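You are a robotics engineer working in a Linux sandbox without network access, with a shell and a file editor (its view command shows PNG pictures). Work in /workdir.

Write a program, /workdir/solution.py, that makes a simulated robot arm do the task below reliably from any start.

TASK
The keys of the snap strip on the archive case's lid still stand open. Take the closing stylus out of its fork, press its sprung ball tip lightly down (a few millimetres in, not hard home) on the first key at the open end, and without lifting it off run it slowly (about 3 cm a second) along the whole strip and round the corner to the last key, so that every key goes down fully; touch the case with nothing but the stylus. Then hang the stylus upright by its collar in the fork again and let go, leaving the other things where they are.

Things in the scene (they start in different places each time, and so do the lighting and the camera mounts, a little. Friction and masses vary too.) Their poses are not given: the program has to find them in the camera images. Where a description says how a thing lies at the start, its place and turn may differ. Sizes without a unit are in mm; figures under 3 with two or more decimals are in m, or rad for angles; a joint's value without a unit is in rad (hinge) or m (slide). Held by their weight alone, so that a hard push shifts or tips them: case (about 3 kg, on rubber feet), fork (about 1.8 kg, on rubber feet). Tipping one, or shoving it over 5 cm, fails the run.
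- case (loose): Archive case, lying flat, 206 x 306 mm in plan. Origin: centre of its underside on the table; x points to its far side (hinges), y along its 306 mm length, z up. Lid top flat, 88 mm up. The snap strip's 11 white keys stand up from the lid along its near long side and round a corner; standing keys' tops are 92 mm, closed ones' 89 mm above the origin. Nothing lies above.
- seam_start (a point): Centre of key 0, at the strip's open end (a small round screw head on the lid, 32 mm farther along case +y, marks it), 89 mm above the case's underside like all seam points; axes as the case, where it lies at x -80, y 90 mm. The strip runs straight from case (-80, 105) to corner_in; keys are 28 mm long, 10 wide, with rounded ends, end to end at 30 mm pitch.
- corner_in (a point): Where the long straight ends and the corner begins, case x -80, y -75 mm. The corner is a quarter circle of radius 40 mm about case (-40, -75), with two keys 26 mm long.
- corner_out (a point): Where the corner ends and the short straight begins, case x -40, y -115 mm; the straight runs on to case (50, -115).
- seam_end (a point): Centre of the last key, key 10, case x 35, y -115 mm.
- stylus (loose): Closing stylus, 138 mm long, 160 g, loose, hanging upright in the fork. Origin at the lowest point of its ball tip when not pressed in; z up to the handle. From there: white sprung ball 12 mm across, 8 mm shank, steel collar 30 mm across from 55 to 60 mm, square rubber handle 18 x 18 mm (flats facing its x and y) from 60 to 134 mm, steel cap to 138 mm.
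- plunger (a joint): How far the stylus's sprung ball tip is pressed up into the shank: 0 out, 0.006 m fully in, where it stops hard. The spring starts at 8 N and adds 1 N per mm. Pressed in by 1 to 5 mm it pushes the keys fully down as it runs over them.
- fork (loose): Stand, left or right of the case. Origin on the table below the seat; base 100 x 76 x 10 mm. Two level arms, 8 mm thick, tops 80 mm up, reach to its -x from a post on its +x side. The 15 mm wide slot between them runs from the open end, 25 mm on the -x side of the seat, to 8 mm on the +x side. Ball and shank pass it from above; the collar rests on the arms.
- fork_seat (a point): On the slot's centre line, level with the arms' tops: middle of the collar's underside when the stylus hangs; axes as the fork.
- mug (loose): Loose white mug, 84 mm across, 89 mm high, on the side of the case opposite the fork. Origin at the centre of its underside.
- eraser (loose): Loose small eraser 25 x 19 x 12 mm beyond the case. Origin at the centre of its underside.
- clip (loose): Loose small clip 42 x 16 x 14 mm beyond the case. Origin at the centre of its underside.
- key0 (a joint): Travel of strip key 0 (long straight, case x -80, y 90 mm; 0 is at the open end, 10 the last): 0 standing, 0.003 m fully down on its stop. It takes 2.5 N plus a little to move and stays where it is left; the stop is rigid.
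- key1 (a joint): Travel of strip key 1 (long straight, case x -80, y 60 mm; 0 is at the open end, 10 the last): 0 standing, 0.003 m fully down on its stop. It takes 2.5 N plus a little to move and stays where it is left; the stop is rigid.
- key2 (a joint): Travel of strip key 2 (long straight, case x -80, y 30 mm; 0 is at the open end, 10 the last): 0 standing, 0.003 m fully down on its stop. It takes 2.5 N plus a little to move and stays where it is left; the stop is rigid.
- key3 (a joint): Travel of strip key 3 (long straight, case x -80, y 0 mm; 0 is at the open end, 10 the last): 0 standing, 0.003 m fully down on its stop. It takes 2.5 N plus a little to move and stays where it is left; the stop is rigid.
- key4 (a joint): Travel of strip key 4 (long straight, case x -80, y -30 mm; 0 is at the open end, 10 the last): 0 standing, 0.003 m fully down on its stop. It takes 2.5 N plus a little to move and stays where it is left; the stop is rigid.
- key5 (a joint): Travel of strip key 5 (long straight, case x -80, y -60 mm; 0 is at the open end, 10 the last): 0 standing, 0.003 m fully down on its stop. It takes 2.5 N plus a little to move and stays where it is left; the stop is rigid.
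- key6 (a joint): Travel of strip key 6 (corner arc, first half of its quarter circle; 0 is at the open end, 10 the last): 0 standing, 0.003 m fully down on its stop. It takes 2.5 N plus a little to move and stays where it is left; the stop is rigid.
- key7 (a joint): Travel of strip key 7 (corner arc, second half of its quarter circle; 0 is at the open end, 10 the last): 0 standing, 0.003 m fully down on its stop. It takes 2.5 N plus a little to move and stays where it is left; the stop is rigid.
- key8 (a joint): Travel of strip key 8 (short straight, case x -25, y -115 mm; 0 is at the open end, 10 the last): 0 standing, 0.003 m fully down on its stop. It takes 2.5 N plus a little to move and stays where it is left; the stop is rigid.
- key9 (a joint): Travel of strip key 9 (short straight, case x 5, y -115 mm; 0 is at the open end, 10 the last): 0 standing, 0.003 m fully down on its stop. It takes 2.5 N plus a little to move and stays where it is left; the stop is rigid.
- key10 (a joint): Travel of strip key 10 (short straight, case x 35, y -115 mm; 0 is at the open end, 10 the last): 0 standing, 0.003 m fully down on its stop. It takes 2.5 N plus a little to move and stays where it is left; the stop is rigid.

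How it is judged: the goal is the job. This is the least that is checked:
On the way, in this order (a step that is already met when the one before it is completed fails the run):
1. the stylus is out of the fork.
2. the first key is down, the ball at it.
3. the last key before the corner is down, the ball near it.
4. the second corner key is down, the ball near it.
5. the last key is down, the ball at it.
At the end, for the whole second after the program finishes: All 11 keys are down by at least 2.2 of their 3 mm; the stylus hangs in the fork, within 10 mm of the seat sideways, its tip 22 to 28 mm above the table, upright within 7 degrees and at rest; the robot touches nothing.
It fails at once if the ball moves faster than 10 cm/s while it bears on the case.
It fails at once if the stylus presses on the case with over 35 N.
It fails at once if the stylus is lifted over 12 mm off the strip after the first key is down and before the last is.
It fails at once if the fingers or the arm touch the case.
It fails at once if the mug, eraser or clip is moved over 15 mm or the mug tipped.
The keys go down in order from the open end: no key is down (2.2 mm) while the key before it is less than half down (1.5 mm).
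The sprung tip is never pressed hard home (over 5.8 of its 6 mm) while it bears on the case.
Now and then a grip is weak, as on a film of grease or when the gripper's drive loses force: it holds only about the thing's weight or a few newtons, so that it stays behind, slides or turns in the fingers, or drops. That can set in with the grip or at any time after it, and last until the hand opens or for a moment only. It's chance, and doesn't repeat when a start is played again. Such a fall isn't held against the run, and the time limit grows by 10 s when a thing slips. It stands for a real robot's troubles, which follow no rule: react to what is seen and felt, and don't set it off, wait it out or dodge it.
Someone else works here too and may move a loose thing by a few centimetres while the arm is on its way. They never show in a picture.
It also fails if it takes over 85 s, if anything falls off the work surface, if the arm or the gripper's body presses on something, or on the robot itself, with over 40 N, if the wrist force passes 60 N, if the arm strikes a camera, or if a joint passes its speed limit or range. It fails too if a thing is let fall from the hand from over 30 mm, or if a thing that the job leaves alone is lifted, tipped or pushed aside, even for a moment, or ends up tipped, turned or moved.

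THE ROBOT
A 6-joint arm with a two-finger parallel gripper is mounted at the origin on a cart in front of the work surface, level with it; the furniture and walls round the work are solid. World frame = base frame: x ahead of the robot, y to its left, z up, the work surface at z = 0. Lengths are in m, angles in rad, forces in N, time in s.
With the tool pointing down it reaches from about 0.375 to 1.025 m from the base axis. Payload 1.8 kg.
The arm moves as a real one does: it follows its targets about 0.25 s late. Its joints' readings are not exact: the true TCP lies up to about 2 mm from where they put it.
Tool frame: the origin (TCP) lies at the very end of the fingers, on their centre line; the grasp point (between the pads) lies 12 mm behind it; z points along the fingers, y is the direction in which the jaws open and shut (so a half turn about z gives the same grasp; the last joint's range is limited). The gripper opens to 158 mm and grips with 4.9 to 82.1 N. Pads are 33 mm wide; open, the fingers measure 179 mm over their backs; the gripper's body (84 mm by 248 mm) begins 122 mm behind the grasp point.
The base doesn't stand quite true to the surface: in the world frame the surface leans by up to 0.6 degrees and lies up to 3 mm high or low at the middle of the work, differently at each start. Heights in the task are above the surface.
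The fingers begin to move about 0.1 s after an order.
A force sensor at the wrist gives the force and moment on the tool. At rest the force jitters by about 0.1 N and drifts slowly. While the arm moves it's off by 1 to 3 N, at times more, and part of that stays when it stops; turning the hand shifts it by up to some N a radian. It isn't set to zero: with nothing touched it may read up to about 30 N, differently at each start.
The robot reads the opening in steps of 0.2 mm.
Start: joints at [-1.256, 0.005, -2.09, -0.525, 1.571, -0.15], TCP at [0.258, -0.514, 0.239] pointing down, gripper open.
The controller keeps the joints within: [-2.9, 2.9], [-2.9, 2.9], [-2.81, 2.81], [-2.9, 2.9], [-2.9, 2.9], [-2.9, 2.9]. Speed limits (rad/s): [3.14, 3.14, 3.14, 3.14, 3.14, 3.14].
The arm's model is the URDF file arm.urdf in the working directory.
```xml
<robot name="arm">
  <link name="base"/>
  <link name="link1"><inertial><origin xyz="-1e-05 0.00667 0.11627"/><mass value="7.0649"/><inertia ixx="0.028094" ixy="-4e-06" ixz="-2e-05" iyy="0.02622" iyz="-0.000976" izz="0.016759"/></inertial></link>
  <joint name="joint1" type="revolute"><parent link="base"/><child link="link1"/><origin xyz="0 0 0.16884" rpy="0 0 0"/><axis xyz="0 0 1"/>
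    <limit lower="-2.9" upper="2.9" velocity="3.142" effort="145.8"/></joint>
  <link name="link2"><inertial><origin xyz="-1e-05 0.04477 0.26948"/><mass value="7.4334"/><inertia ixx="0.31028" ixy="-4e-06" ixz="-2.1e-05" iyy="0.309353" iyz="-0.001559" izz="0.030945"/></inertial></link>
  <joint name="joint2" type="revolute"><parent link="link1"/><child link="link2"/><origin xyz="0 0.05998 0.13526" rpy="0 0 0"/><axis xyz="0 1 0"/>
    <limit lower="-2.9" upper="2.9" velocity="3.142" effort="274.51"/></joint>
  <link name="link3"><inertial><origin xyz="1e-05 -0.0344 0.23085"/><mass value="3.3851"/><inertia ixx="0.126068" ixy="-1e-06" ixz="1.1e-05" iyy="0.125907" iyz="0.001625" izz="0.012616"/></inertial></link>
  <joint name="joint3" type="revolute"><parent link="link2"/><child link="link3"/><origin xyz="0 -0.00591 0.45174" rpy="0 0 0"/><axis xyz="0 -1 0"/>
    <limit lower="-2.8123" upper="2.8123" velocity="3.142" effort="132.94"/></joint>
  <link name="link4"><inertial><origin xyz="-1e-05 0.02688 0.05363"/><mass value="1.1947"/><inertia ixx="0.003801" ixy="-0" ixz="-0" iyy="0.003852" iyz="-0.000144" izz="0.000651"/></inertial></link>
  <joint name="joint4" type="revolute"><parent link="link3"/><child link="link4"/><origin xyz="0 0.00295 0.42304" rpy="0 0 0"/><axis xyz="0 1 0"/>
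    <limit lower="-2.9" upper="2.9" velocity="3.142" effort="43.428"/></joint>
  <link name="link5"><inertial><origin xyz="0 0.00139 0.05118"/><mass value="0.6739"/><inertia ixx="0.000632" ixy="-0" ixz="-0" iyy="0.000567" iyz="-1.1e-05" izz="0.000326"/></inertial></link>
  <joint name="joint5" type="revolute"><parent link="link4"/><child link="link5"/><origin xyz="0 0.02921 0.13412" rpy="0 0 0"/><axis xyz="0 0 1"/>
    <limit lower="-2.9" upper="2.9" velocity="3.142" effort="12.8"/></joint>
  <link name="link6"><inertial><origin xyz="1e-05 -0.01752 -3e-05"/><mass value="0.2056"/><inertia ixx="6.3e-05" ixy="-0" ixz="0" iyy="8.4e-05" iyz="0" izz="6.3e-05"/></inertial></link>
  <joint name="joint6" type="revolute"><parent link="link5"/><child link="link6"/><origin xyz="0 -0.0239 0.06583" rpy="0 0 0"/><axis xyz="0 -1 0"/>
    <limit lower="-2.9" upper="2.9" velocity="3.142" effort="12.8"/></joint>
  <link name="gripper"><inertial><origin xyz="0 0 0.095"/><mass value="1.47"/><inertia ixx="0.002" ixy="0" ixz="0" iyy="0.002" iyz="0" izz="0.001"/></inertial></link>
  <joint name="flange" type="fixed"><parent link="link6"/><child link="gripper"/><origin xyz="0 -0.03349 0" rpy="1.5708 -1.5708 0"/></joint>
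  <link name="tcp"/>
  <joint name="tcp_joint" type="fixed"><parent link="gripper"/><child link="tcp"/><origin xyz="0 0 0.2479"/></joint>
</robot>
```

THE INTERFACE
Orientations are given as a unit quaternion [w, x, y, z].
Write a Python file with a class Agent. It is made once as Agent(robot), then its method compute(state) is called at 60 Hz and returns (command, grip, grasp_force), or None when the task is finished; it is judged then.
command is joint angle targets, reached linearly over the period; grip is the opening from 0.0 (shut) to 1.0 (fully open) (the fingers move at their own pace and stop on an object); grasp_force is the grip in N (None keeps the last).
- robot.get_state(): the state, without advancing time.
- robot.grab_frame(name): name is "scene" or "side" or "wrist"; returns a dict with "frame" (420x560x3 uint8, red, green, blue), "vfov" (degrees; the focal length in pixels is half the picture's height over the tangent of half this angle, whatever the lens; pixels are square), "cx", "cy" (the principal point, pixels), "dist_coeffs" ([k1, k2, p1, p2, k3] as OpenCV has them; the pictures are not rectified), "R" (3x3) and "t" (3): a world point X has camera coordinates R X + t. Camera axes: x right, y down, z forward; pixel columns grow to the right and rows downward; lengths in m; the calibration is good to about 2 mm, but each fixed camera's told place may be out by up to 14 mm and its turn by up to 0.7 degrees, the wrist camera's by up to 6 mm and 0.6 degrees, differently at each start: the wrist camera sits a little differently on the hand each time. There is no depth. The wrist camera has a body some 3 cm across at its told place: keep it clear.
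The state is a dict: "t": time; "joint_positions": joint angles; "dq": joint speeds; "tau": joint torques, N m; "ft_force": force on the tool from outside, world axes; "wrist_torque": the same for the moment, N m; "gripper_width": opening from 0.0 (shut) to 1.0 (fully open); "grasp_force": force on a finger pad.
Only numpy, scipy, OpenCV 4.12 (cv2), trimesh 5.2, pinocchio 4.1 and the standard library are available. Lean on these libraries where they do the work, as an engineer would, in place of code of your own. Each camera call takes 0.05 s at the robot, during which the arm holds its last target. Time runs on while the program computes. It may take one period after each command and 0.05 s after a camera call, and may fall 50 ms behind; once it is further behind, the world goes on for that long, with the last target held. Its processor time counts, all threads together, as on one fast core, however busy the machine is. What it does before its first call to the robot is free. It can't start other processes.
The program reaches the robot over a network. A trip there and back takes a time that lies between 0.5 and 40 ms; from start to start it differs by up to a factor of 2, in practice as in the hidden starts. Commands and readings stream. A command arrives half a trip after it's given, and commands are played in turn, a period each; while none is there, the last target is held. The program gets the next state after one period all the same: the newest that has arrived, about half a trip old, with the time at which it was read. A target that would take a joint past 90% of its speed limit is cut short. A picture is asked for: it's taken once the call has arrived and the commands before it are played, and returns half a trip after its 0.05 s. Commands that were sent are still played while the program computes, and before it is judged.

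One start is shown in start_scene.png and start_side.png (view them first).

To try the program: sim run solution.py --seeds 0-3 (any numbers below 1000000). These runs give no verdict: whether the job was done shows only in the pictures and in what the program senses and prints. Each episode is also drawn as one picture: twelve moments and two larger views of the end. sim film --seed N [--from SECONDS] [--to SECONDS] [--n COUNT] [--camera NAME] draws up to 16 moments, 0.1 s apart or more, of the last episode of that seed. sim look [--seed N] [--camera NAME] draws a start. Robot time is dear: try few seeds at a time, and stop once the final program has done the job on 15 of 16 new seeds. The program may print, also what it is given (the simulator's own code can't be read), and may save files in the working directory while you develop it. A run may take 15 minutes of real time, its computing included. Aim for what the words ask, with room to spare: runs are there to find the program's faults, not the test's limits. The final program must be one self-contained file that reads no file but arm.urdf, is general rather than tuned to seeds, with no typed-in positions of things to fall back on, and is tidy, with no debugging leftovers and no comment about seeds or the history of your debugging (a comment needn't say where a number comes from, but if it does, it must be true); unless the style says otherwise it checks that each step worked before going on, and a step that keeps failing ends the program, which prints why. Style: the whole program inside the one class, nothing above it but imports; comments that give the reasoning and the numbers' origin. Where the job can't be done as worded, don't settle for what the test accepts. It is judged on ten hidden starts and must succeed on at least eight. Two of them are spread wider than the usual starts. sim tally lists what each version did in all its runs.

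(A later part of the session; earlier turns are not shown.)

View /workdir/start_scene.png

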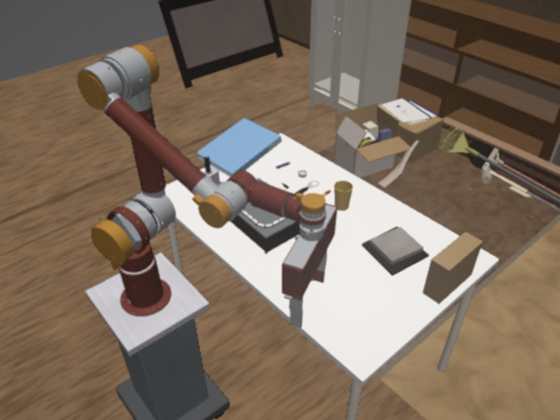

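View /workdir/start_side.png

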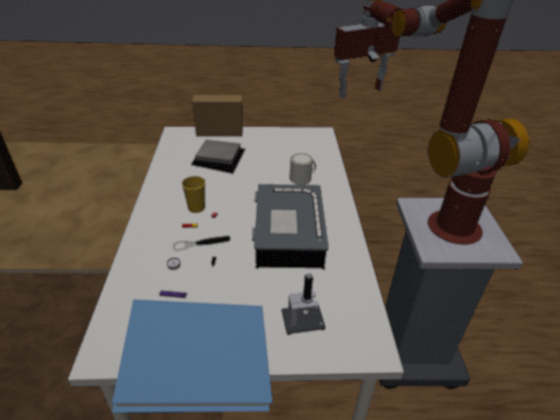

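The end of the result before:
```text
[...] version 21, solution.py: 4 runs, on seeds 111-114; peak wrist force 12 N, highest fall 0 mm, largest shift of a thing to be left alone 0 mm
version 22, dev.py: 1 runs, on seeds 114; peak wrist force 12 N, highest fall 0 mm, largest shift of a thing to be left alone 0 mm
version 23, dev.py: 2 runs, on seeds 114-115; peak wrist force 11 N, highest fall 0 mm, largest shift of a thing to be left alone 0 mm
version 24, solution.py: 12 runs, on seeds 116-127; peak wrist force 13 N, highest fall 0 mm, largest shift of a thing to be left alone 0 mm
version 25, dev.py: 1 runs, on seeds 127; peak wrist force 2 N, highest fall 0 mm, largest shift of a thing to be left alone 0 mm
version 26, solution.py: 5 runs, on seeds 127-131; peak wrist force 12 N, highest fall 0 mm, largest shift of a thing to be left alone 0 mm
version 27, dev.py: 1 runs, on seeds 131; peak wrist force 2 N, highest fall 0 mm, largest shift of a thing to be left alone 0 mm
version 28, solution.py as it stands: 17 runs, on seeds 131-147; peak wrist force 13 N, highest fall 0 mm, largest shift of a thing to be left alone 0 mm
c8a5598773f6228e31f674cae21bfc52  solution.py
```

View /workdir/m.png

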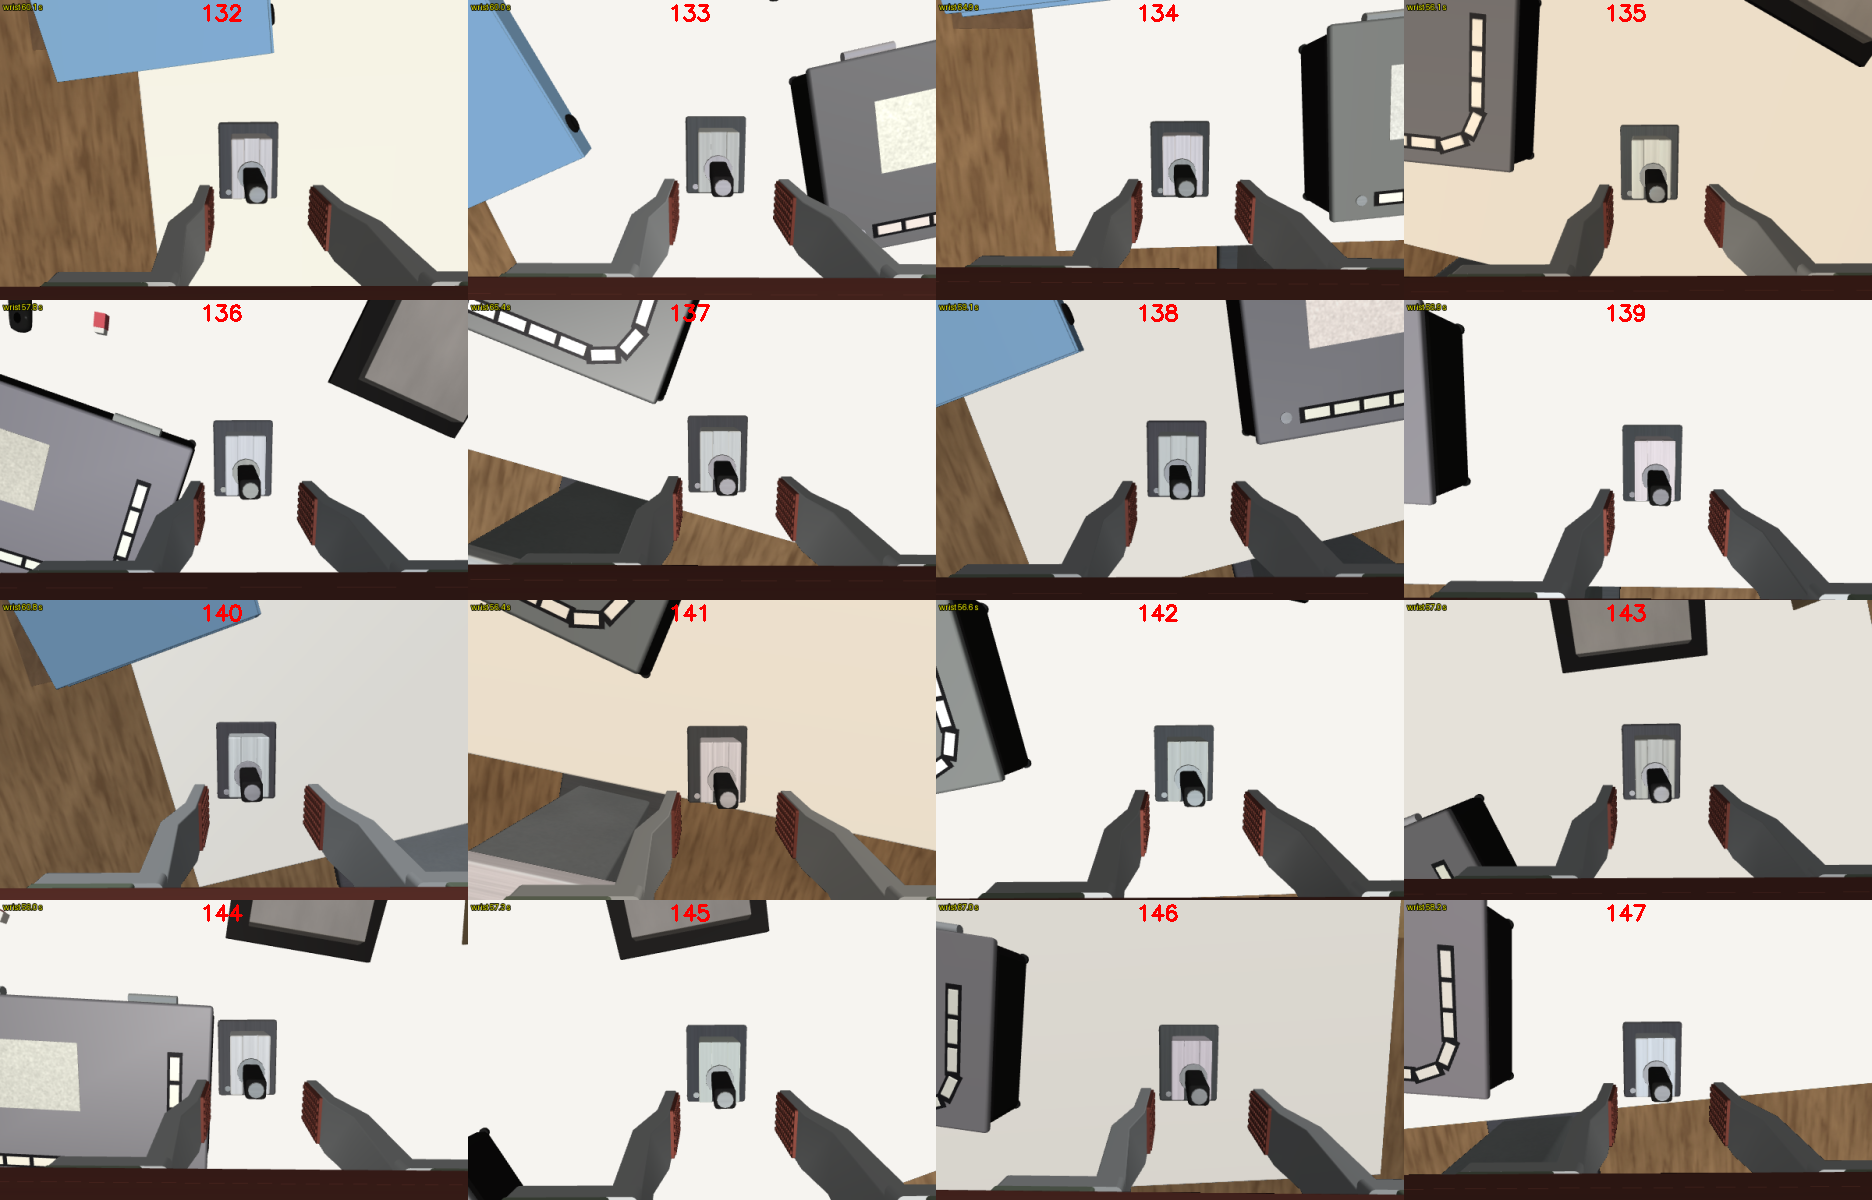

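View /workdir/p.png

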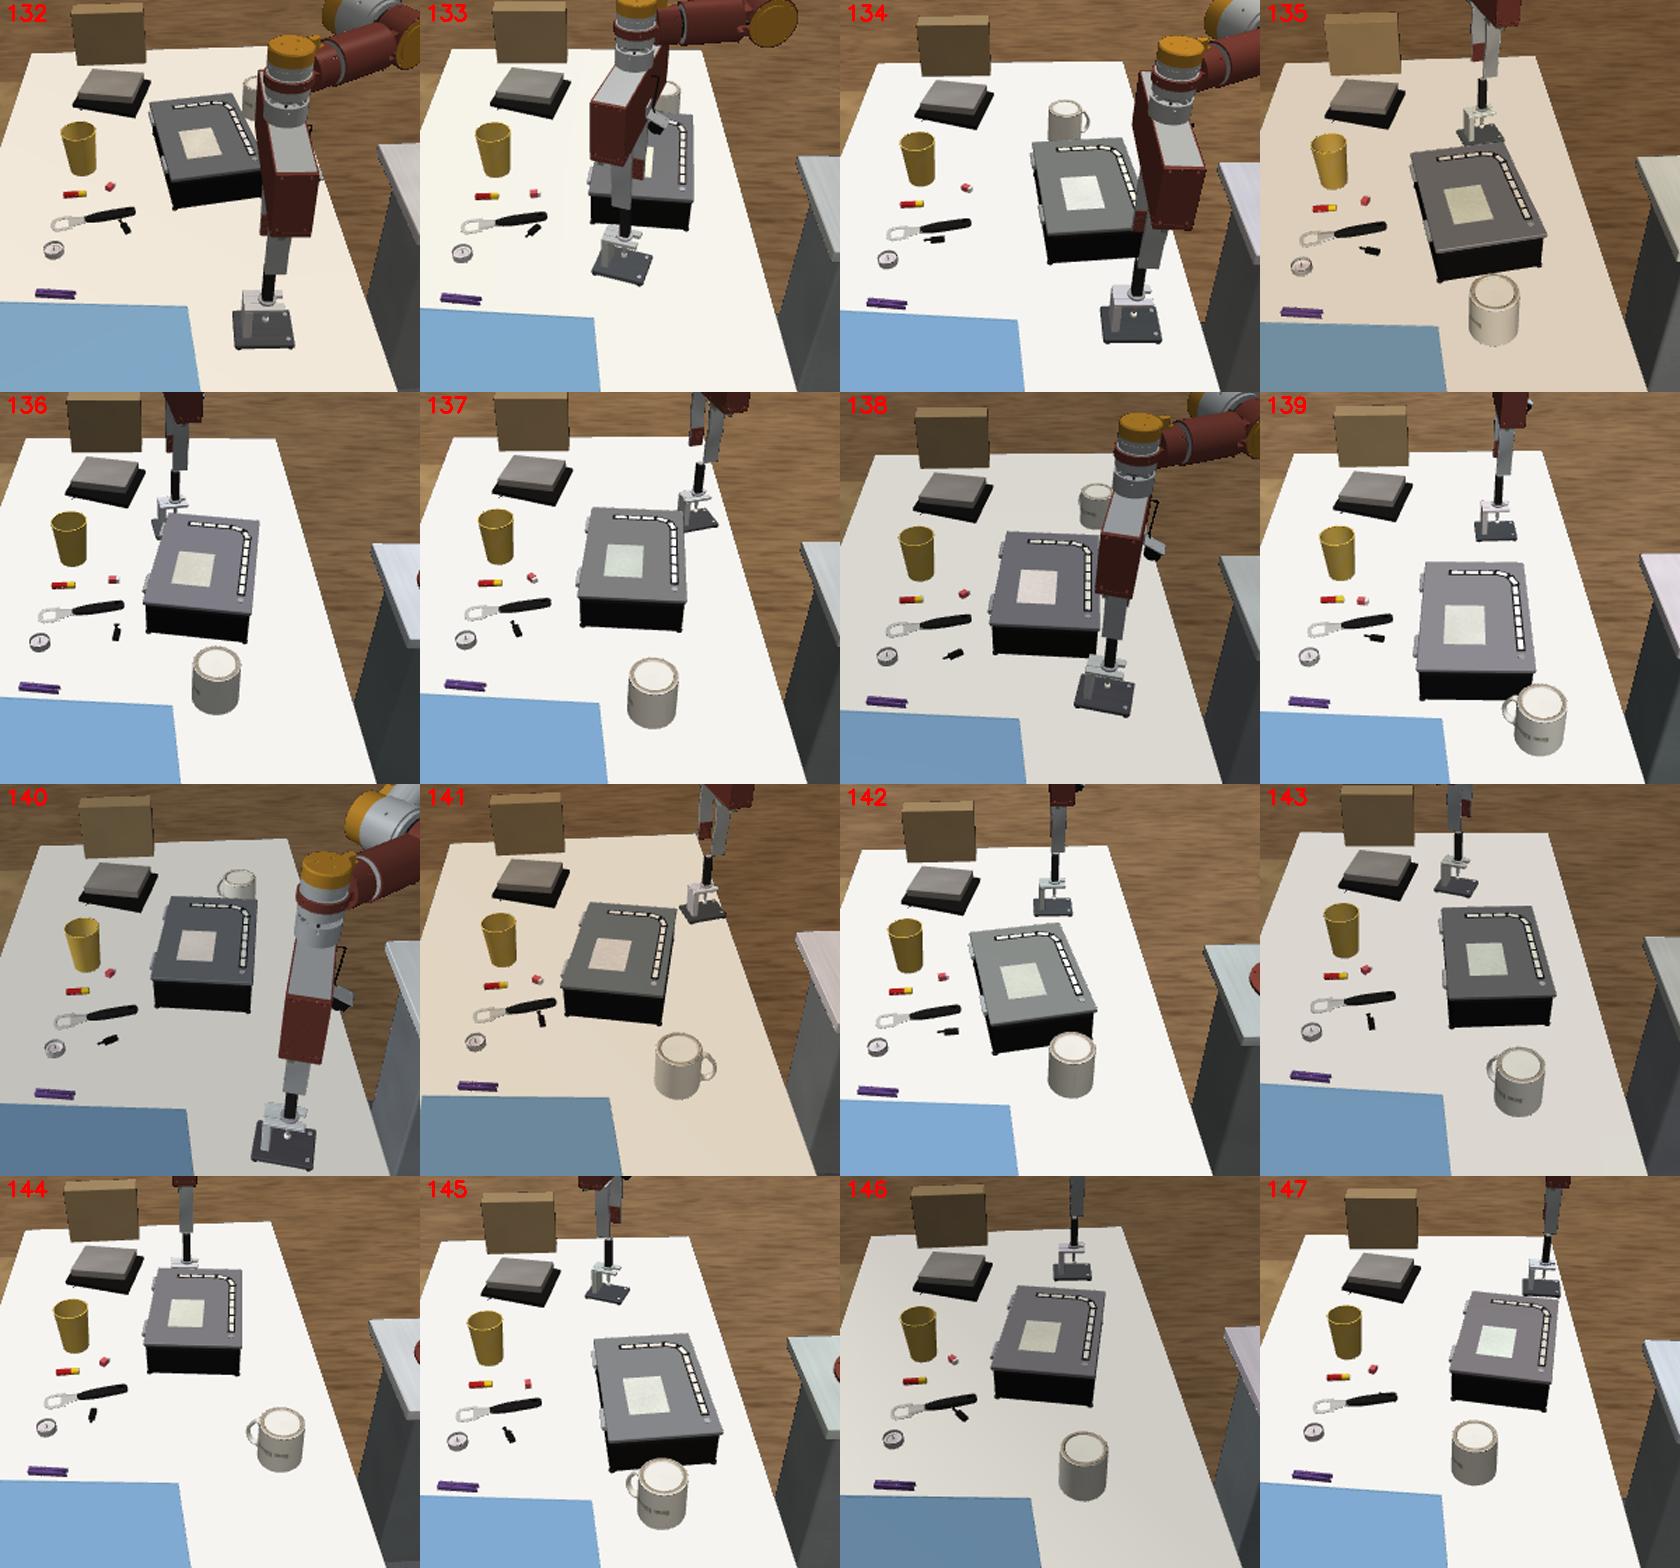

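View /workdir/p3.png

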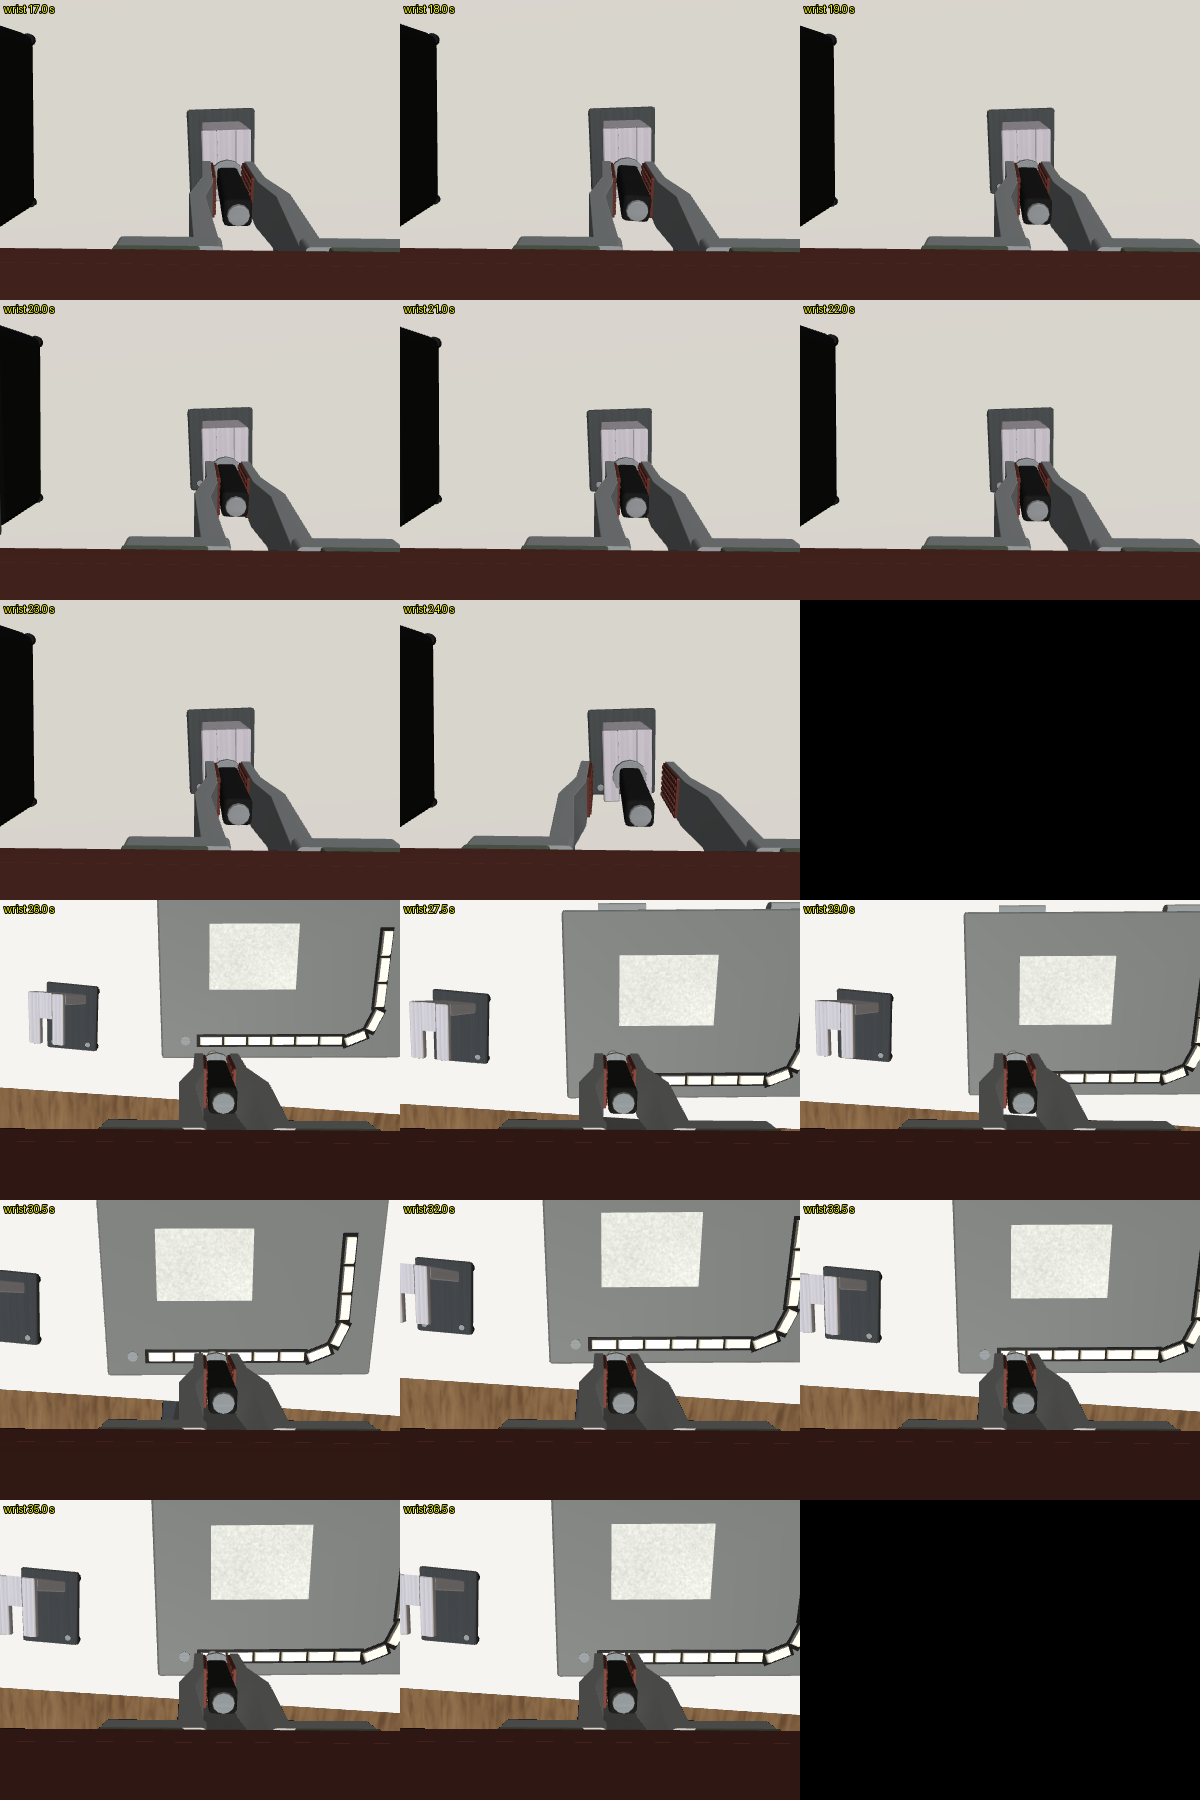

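```bash
cd /workdir && sim film --seed 144 --from 53.2 --to 54.7 --n 6 --camera wrist
```

View /workdir/pics/part_10_144.png

```text
picture: /workdir/pics/part_10_144.png
```

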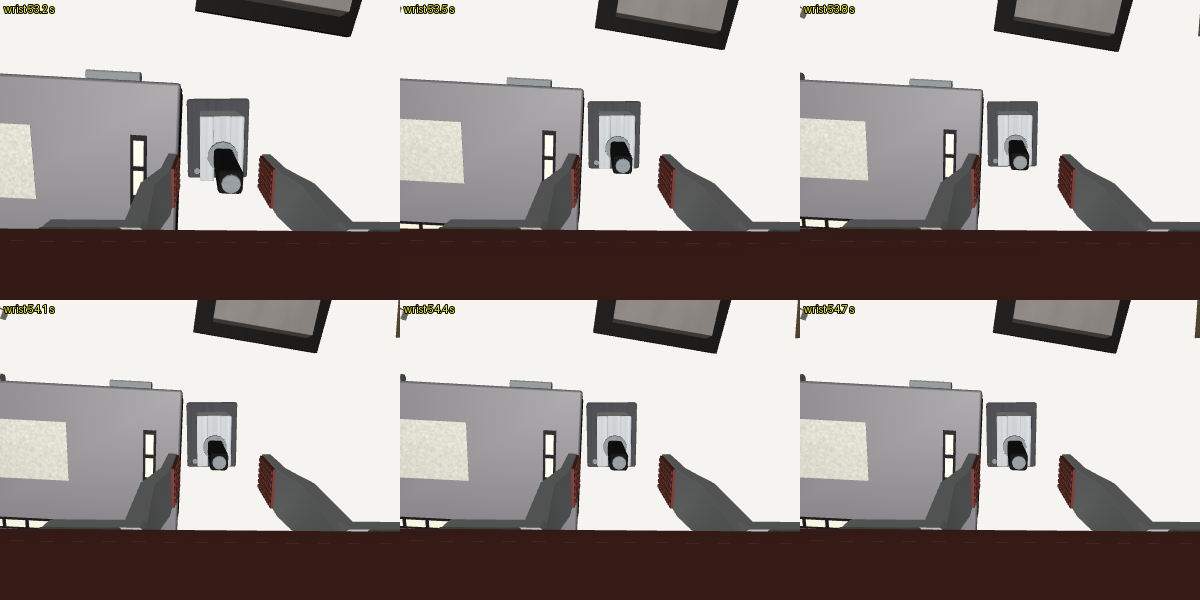

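```bash
cd /workdir && sim film --seed 144 --from 52.1 --to 53.0 --n 4 --camera wrist
```

View /workdir/pics/part_11_144.png

```text
picture: /workdir/pics/part_11_144.png
```

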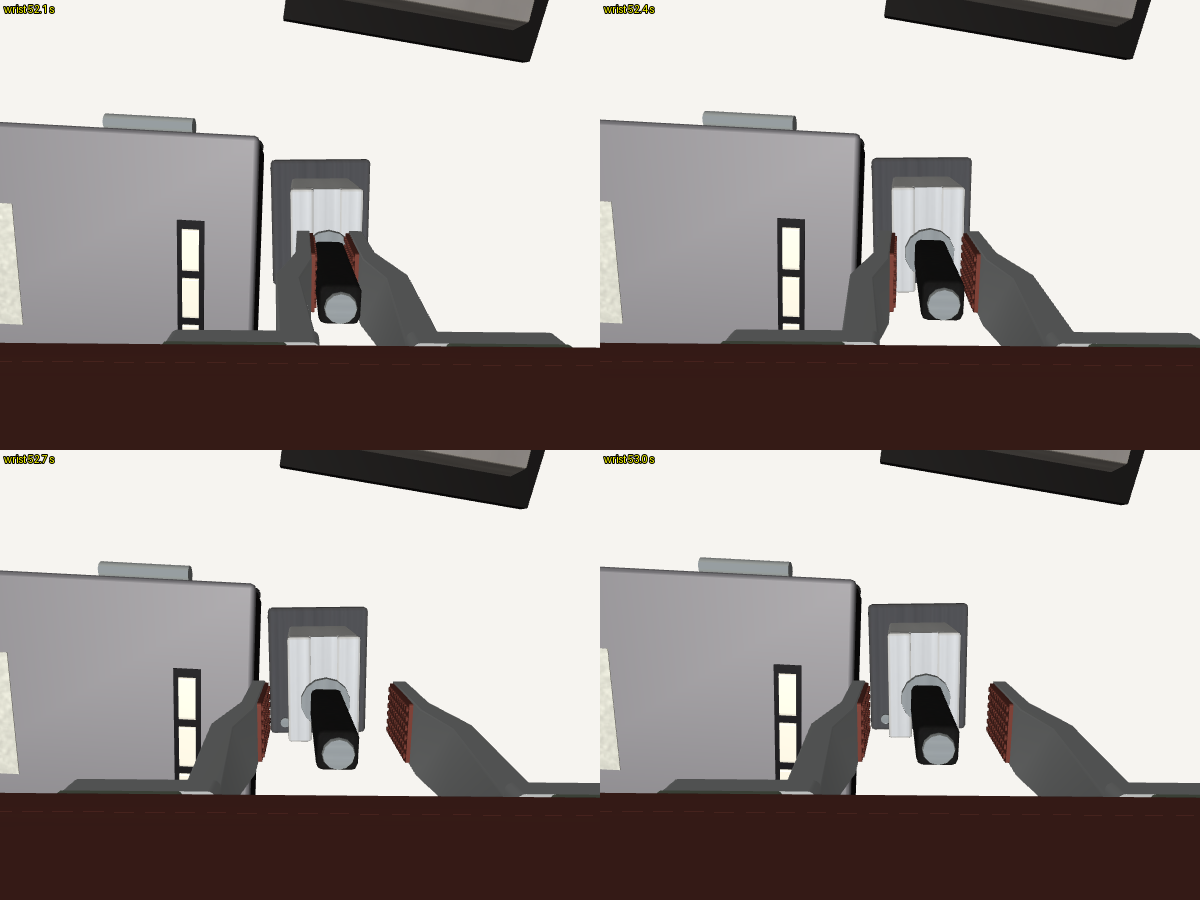

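```bash
cd /workdir && python3 - <<'E'
s=open('solution.py').read()
def rep(a,b):
    global s
    assert s.count(a)==1,a; s=s.replace(a,b)
rep('''            yield from self.jaws(0.06)
            self.held = None
''','''            yield from self.let_go(0.03)
''')
rep('''        yield from self.jaws(0.07)
        self.held = None
        yield from self.rise(0.1, speed=0.15)
''','''        yield from self.let_go(0.1)
        yield from self.jaws(0.07)              # uncovers the fork's base
''')
rep('''    def take(self):
''','''    def let_go(self, height):
        """Frees the hanging stylus and rises, opening only a little: the lid is level with the fingertips here.

        At 36 mm the fingers' backs are 29 mm from the seat, within the fork's base, which the case cannot overlap.
        """
        yield from self.jaws(0.036)
        self.held = None
        yield from self.rise(height, speed=0.15)

    def take(self):
''')
open('solution.py','w').write(s)
E
python3 chk.py && awk 'length>120' solution.py; md5sum solution.py
mk(){ (cat solution.py tail.py; echo "PLAN=$2"; cat fault.py) > $1; }; mk f1.py "[('grip',0.05,0.3,None,False)]"; sim run f1.py --seeds 144 | cut -c1-200
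python3 - <<'E'
import sys; sys.path.insert(0,'/workdir')
from lib import *
D=load(36);L=D['log'];a,_=at(D['views'][-1]);C=np.linalg.inv(a.case);best=(9,)
for l in L:
    if l['t']<13: continue
    w=l['gripper_width']*.158;P=a.apply(C@l['hand'],np.array([(x,s*(w/2+y),0) for x in(-.0165,0,.0165) for s in(-1,1) for y in(0,.0105)]))
    d=np.linalg.norm(np.maximum(np.abs(P*(1,1,1))-(.103,.153,.088),0),axis=1).min();best=min(best,(d,l['t'],w))
print('closest finger-case',best)
t=np.array([l['t'] for l in L]);F=np.array([l['ft_force'] for l in L]);m=t>t[-1]-2.2;print('force range while rising',np.ptp(F[m],axis=0))
E
```

```text
undefined set() unused ['compute']
17cbc772a3f8a90c8a0ffc798d17d070  solution.py
seed 144: ran (70.93 s, 2.08 s of it while the program computed)
  peaks (forces smoothed over 0.04 s; joint_speed as a share of its limit): {'wrist_N': 11.23, 'joint_speed': 0.61}; upsets: ['case was moved 30 mm at 3.9 s']
  printed:
    d/r036.pkl
     18.6 s  ## fault (18.675, 0.3, None, False)
     19.4 s  the stylus has slipped in the fingers
     19.4 s  .. held [ -0.7   0.7 -76.2] pitch 0.1
     21.0 s  the grip did not hold; gripping again
     21.0 s  ## fault over
     32.5 s  the stylus has slipped in the fingers
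     32.5 s  .. held [ -1.1   1.1 -65.2] pitch 0.6
     37.9 s  gripping afresh on the strip
     40.0 s  the stylus has slipped in the fingers
     40.0 s  .. held [  3.4   1.1 -64.6] pitch -4.4
     40.6 s  gripping afresh on the strip
     69.1 s  .. hanging [[-0.002, -0.003], [0.003, 0.0028]]
     69.1 s  done: all keys are seen down and the stylus hangs in the fork
seed 144 drawn, picture: /workdir/pics/film_89_144.png
1 run
closest finger-case (np.float64(0.0040194638433789865), 24.4833, 0.06010564986065367)
force range while rising [1.9711 3.1485 6.4585]
```

```bash
cd /workdir && sed -i 's/(0.008, 0.06, 0.05, 0.002))/(0.008, 0.05, 0.05, 0.002))/' solution.py && grep -n "stages = " solution.py && python3 chk.py && md5sum solution.py && sim run solution.py --seeds 148-151 | cut -c1-260
```

```text
692:        stages = ((0.10, 0.12, 0.3, 0.010), (0.03, 0.12, 0.1, 0.005), (0.008, 0.05, 0.05, 0.002))
undefined set() unused ['compute']
fdb23a6967b513a408cb6a0994ca9a84  solution.py
seed 148: ran (57.48 s, 1.58 s of it while the program computed)
  peaks (forces smoothed over 0.04 s; joint_speed as a share of its limit): {'wrist_N': 12.88, 'joint_speed': 0.62}
  printed:
     55.8 s  done: all keys are seen down and the stylus hangs in the fork
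seed 149: ran (63.15 s, 1.62 s of it while the program computed)
  peaks (forces smoothed over 0.04 s; joint_speed as a share of its limit): {'wrist_N': 11.94, 'joint_speed': 0.61}; upsets: ['case was moved 23 mm at 24.7 s']
  printed:
     25.4 s  the case has been moved
     61.5 s  done: all keys are seen down and the stylus hangs in the fork
seed 150: ran (59.08 s, 1.81 s of it while the program computed)
  peaks (forces smoothed over 0.04 s; joint_speed as a share of its limit): {'wrist_N': 10.37, 'joint_speed': 0.65}
  printed:
     57.4 s  done: all keys are seen down and the stylus hangs in the fork
seed 151: ran (56.91 s, 1.62 s of it while the program computed)
  peaks (forces smoothed over 0.04 s; joint_speed as a share of its limit): {'wrist_N': 13.0, 'joint_speed': 0.63}
  printed:
     55.2 s  done: all keys are seen down and the stylus hangs in the fork
seed 148 drawn, picture: /workdir/pics/film_93_148.png
seed 149 drawn, picture: /workdir/pics/film_93_149.png
seed 150 drawn, picture: /workdir/pics/film_93_150.png
seed 151 drawn, picture: /workdir/pics/film_93_151.png
4 run
```

```bash
cd /workdir && sim run solution.py --seeds 152-155 | cut -c1-260
```

```text
seed 152: ran (60.86 s, 1.86 s of it while the program computed)
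  peaks (forces smoothed over 0.04 s; joint_speed as a share of its limit): {'wrist_N': 10.68, 'joint_speed': 0.64}; upsets: ['case was moved 19 mm at 25.0 s']
  printed:
     59.2 s  done: all keys are seen down and the stylus hangs in the fork
seed 153: ran (65.03 s, 1.57 s of it while the program computed)
  peaks (forces smoothed over 0.04 s; joint_speed as a share of its limit): {'wrist_N': 11.2, 'joint_speed': 0.64}; upsets: ['case was moved 26 mm at 4.9 s']
  printed:
     10.1 s  the views of the keys do not agree; looking again
     63.4 s  done: all keys are seen down and the stylus hangs in the fork
seed 154: ran (57.18 s, 1.62 s of it while the program computed)
  peaks (forces smoothed over 0.04 s; joint_speed as a share of its limit): {'wrist_N': 11.34, 'joint_speed': 0.62}
  printed:
     55.5 s  done: all keys are seen down and the stylus hangs in the fork
seed 155: ran (56.07 s, 1.59 s of it while the program computed)
  peaks (forces smoothed over 0.04 s; joint_speed as a share of its limit): {'wrist_N': 10.34, 'joint_speed': 0.6}
  printed:
     54.4 s  done: all keys are seen down and the stylus hangs in the fork
seed 152 drawn, picture: /workdir/pics/film_97_152.png
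seed 153 drawn, picture: /workdir/pics/film_97_153.png
seed 154 drawn, picture: /workdir/pics/film_97_154.png
seed 155 drawn, picture: /workdir/pics/film_97_155.png
4 run
```

```bash
cd /workdir && sim run solution.py --seeds 156-159 | cut -c1-260
```

```text
seed 156: ran (65.65 s, 1.67 s of it while the program computed)
  peaks (forces smoothed over 0.04 s; joint_speed as a share of its limit): {'wrist_N': 11.99, 'joint_speed': 0.6}; upsets: ['case was moved 20 mm at 27.6 s']
  printed:
     27.8 s  the case has been moved
     64.0 s  done: all keys are seen down and the stylus hangs in the fork
seed 157: ran (61.36 s, 1.82 s of it while the program computed)
  peaks (forces smoothed over 0.04 s; joint_speed as a share of its limit): {'wrist_N': 11.17, 'joint_speed': 0.65}; upsets: ['case was moved 33 mm at 25.3 s']
  printed:
     59.7 s  done: all keys are seen down and the stylus hangs in the fork
seed 158: ran (59.52 s, 1.61 s of it while the program computed)
  peaks (forces smoothed over 0.04 s; joint_speed as a share of its limit): {'wrist_N': 11.82, 'joint_speed': 0.62}; upsets: ['case was moved 27 mm at 22.9 s']
  printed:
     57.9 s  done: all keys are seen down and the stylus hangs in the fork
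seed 159: ran (69.35 s, 1.91 s of it while the program computed)
  peaks (forces smoothed over 0.04 s; joint_speed as a share of its limit): {'wrist_N': 11.34, 'joint_speed': 0.64}; upsets: ['case was moved 19 mm at 25.1 s']
  printed:
     25.8 s  the stylus has slipped in the fingers
     32.1 s  gripping afresh on the strip
     35.0 s  the grip has given way on the strip
     36.9 s  the stylus has slipped in the fingers
     37.6 s  gripping afresh on the strip
     67.7 s  done: all keys are seen down and the stylus hangs in the fork
seed 156 drawn, picture: /workdir/pics/film_101_156.png
seed 157 drawn, picture: /workdir/pics/film_101_157.png
seed 158 drawn, picture: /workdir/pics/film_101_158.png
seed 159 drawn, picture: /workdir/pics/film_101_159.png
4 run
```

```bash
cd /workdir && sim run solution.py --seeds 160-163 | cut -c1-260; sim film --seed 159 --from 24 --to 39 --n 16 --camera wrist; sim film --seed 156 --from 27.2 --to 36.2 --n 8 --camera wrist; python3 - <<'E'
import cv2,numpy as np,glob,os
W=[]
for s in range(148,164):
    I=cv2.imread(glob.glob('pics/film_*_%d.png'%s)[-1]);w=cv2.resize(I[675:1060,:600],(468,300),interpolation=cv2.INTER_AREA);cv2.putText(w,str(s),(200,20),0,.7,(0,0,255),2);W.append(w)
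cv2.imwrite('m.png',np.vstack([np.hstack(W[i:i+4]) for i in range(0,16,4)]))
a,b=(cv2.imread(max(glob.glob('pics/part_*_%d.png'%s),key=os.path.getmtime)) for s in(159,156));cv2.imwrite('p3.png',np.vstack([a,b]))
E
sim tally | tail -4; md5sum solution.py
```

View /workdir/m.png

View /workdir/p3.png

```text
seed 160: ran (68.62 s, 1.84 s of it while the program computed)
  peaks (forces smoothed over 0.04 s; joint_speed as a share of its limit): {'wrist_N': 11.44, 'joint_speed': 0.65}; upsets: ['case was moved 26 mm at 29.9 s']
  printed:
     30.1 s  the case has been moved
     67.0 s  done: all keys are seen down and the stylus hangs in the fork
seed 161: ran (58.0 s, 1.61 s of it while the program computed)
  peaks (forces smoothed over 0.04 s; joint_speed as a share of its limit): {'wrist_N': 10.59, 'joint_speed': 0.62}; upsets: ['case was moved 34 mm at 15.0 s']
  printed:
     56.4 s  done: all keys are seen down and the stylus hangs in the fork
seed 162: ran (59.95 s, 1.87 s of it while the program computed)
  peaks (forces smoothed over 0.04 s; joint_speed as a share of its limit): {'wrist_N': 11.13, 'joint_speed': 0.65}; upsets: ['case was moved 27 mm at 24.7 s']
  printed:
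     58.3 s  done: all keys are seen down and the stylus hangs in the fork
seed 163: ran (56.23 s, 1.68 s of it while the program computed)
  peaks (forces smoothed over 0.04 s; joint_speed as a share of its limit): {'wrist_N': 10.92, 'joint_speed': 0.62}
  printed:
     54.6 s  done: all keys are seen down and the stylus hangs in the fork
seed 160 drawn, picture: /workdir/pics/film_105_160.png
seed 161 drawn, picture: /workdir/pics/film_105_161.png
seed 162 drawn, picture: /workdir/pics/film_105_162.png
seed 163 drawn, picture: /workdir/pics/film_105_163.png
4 run
picture: /workdir/pics/part_12_159.png
picture: /workdir/pics/part_13_156.png
version 27, dev.py: 1 runs, on seeds 131; peak wrist force 2 N, highest fall 0 mm, largest shift of a thing to be left alone 0 mm
version 28, solution.py: 17 runs, on seeds 131-147; peak wrist force 13 N, highest fall 0 mm, largest shift of a thing to be left alone 0 mm
version 29, f1.py: 1 runs, on seeds 144; peak wrist force 11 N, highest fall 0 mm, largest shift of a thing to be left alone 0 mm
version 30, solution.py as it stands: 16 runs, on seeds 148-163; peak wrist force 13 N, highest fall 0 mm, largest shift of a thing to be left alone 0 mm
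fdb23a6967b513a408cb6a0994ca9a84  solution.py
```

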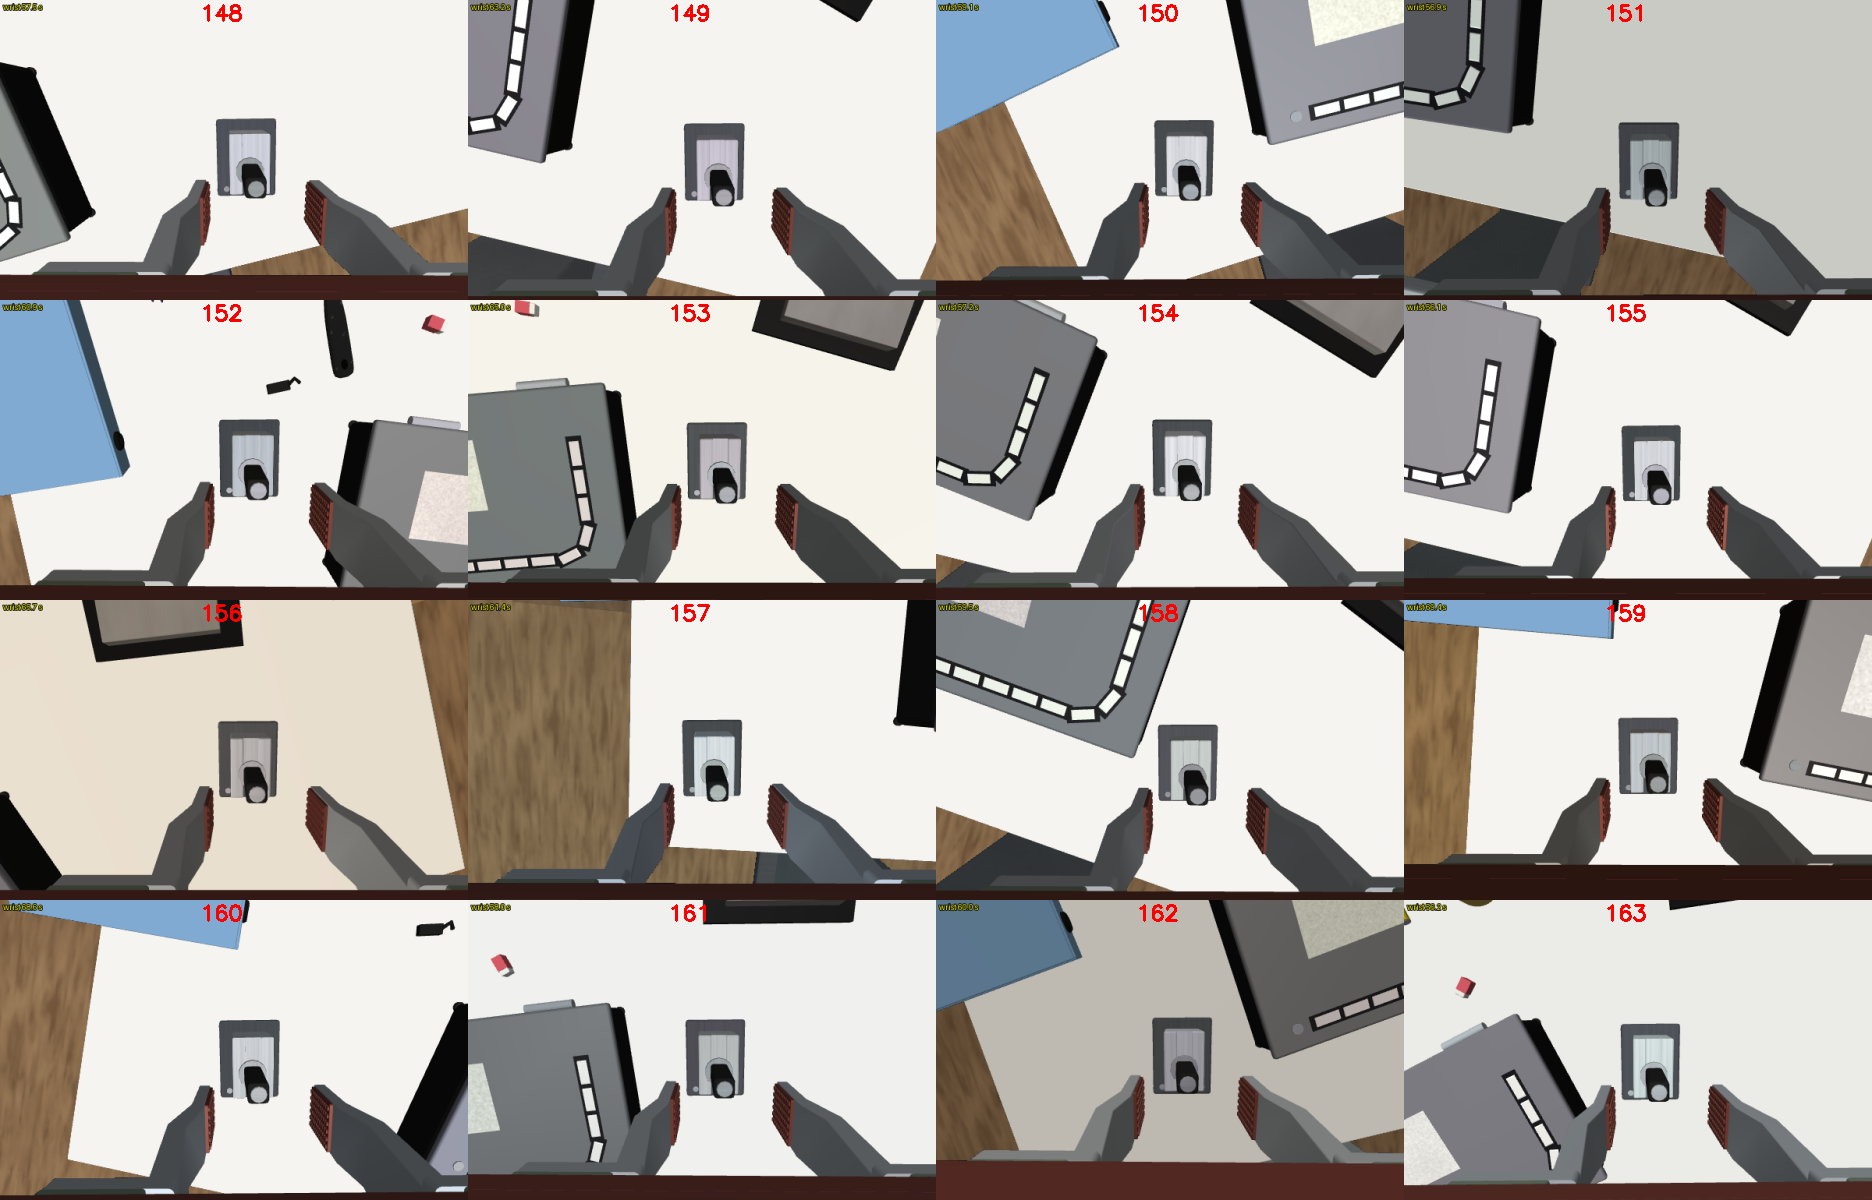

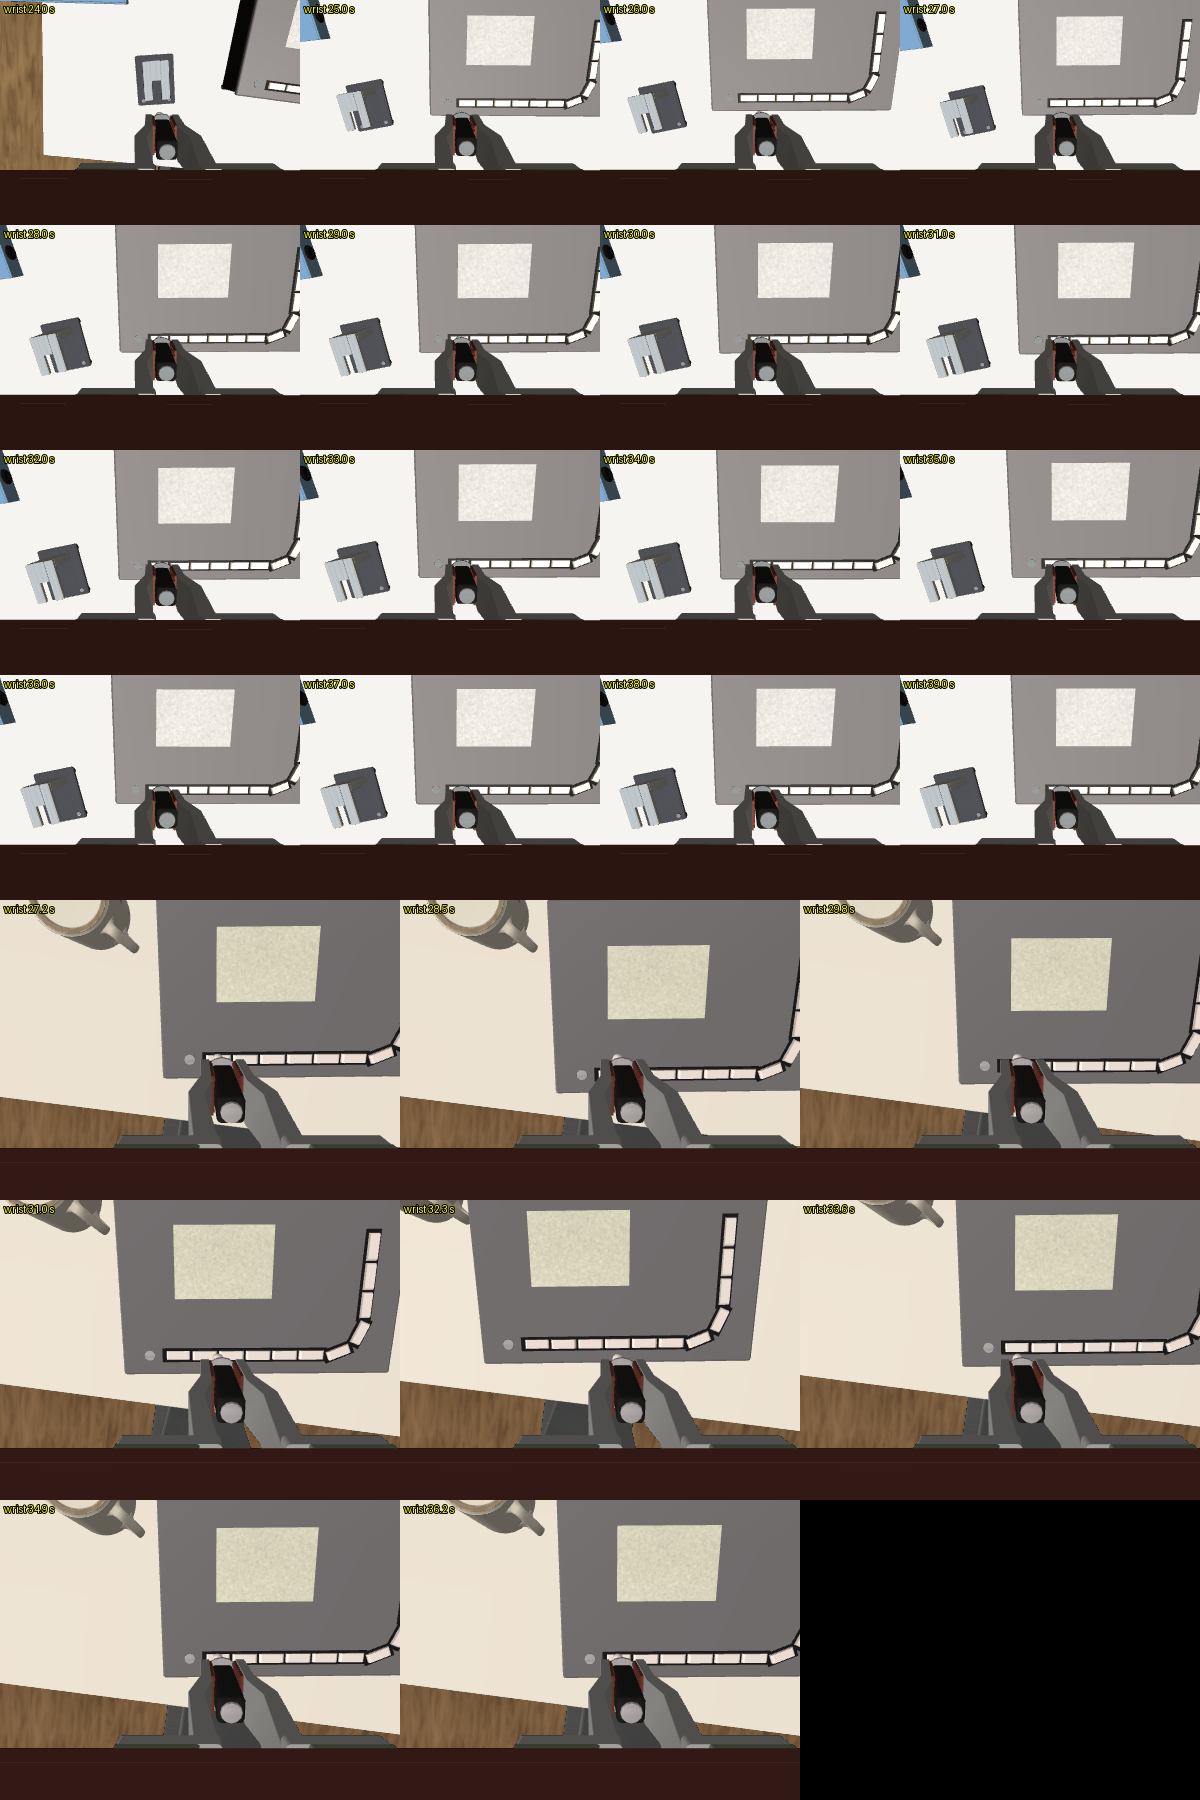

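```bash
cd /workdir && grep -n -i -E "seed|debug|todo|print\(|open\(|imwrite|pickle" solution.py; sed -n 1,11p solution.py; wc -l solution.py; python3 chk.py; md5sum solution.py
```

```text
107:        print(f"{self.state['t']:5.1f} s  {text}")
from types import SimpleNamespace

import cv2
import numpy as np
import pinocchio as pin
from scipy.ndimage import gaussian_filter1d
from scipy.optimize import least_squares


class Agent:
    """Closes the case's snap strip with the stylus and hangs the stylus up again.
996 solution.py
undefined set() unused ['compute']
fdb23a6967b513a408cb6a0994ca9a84  solution.py
```

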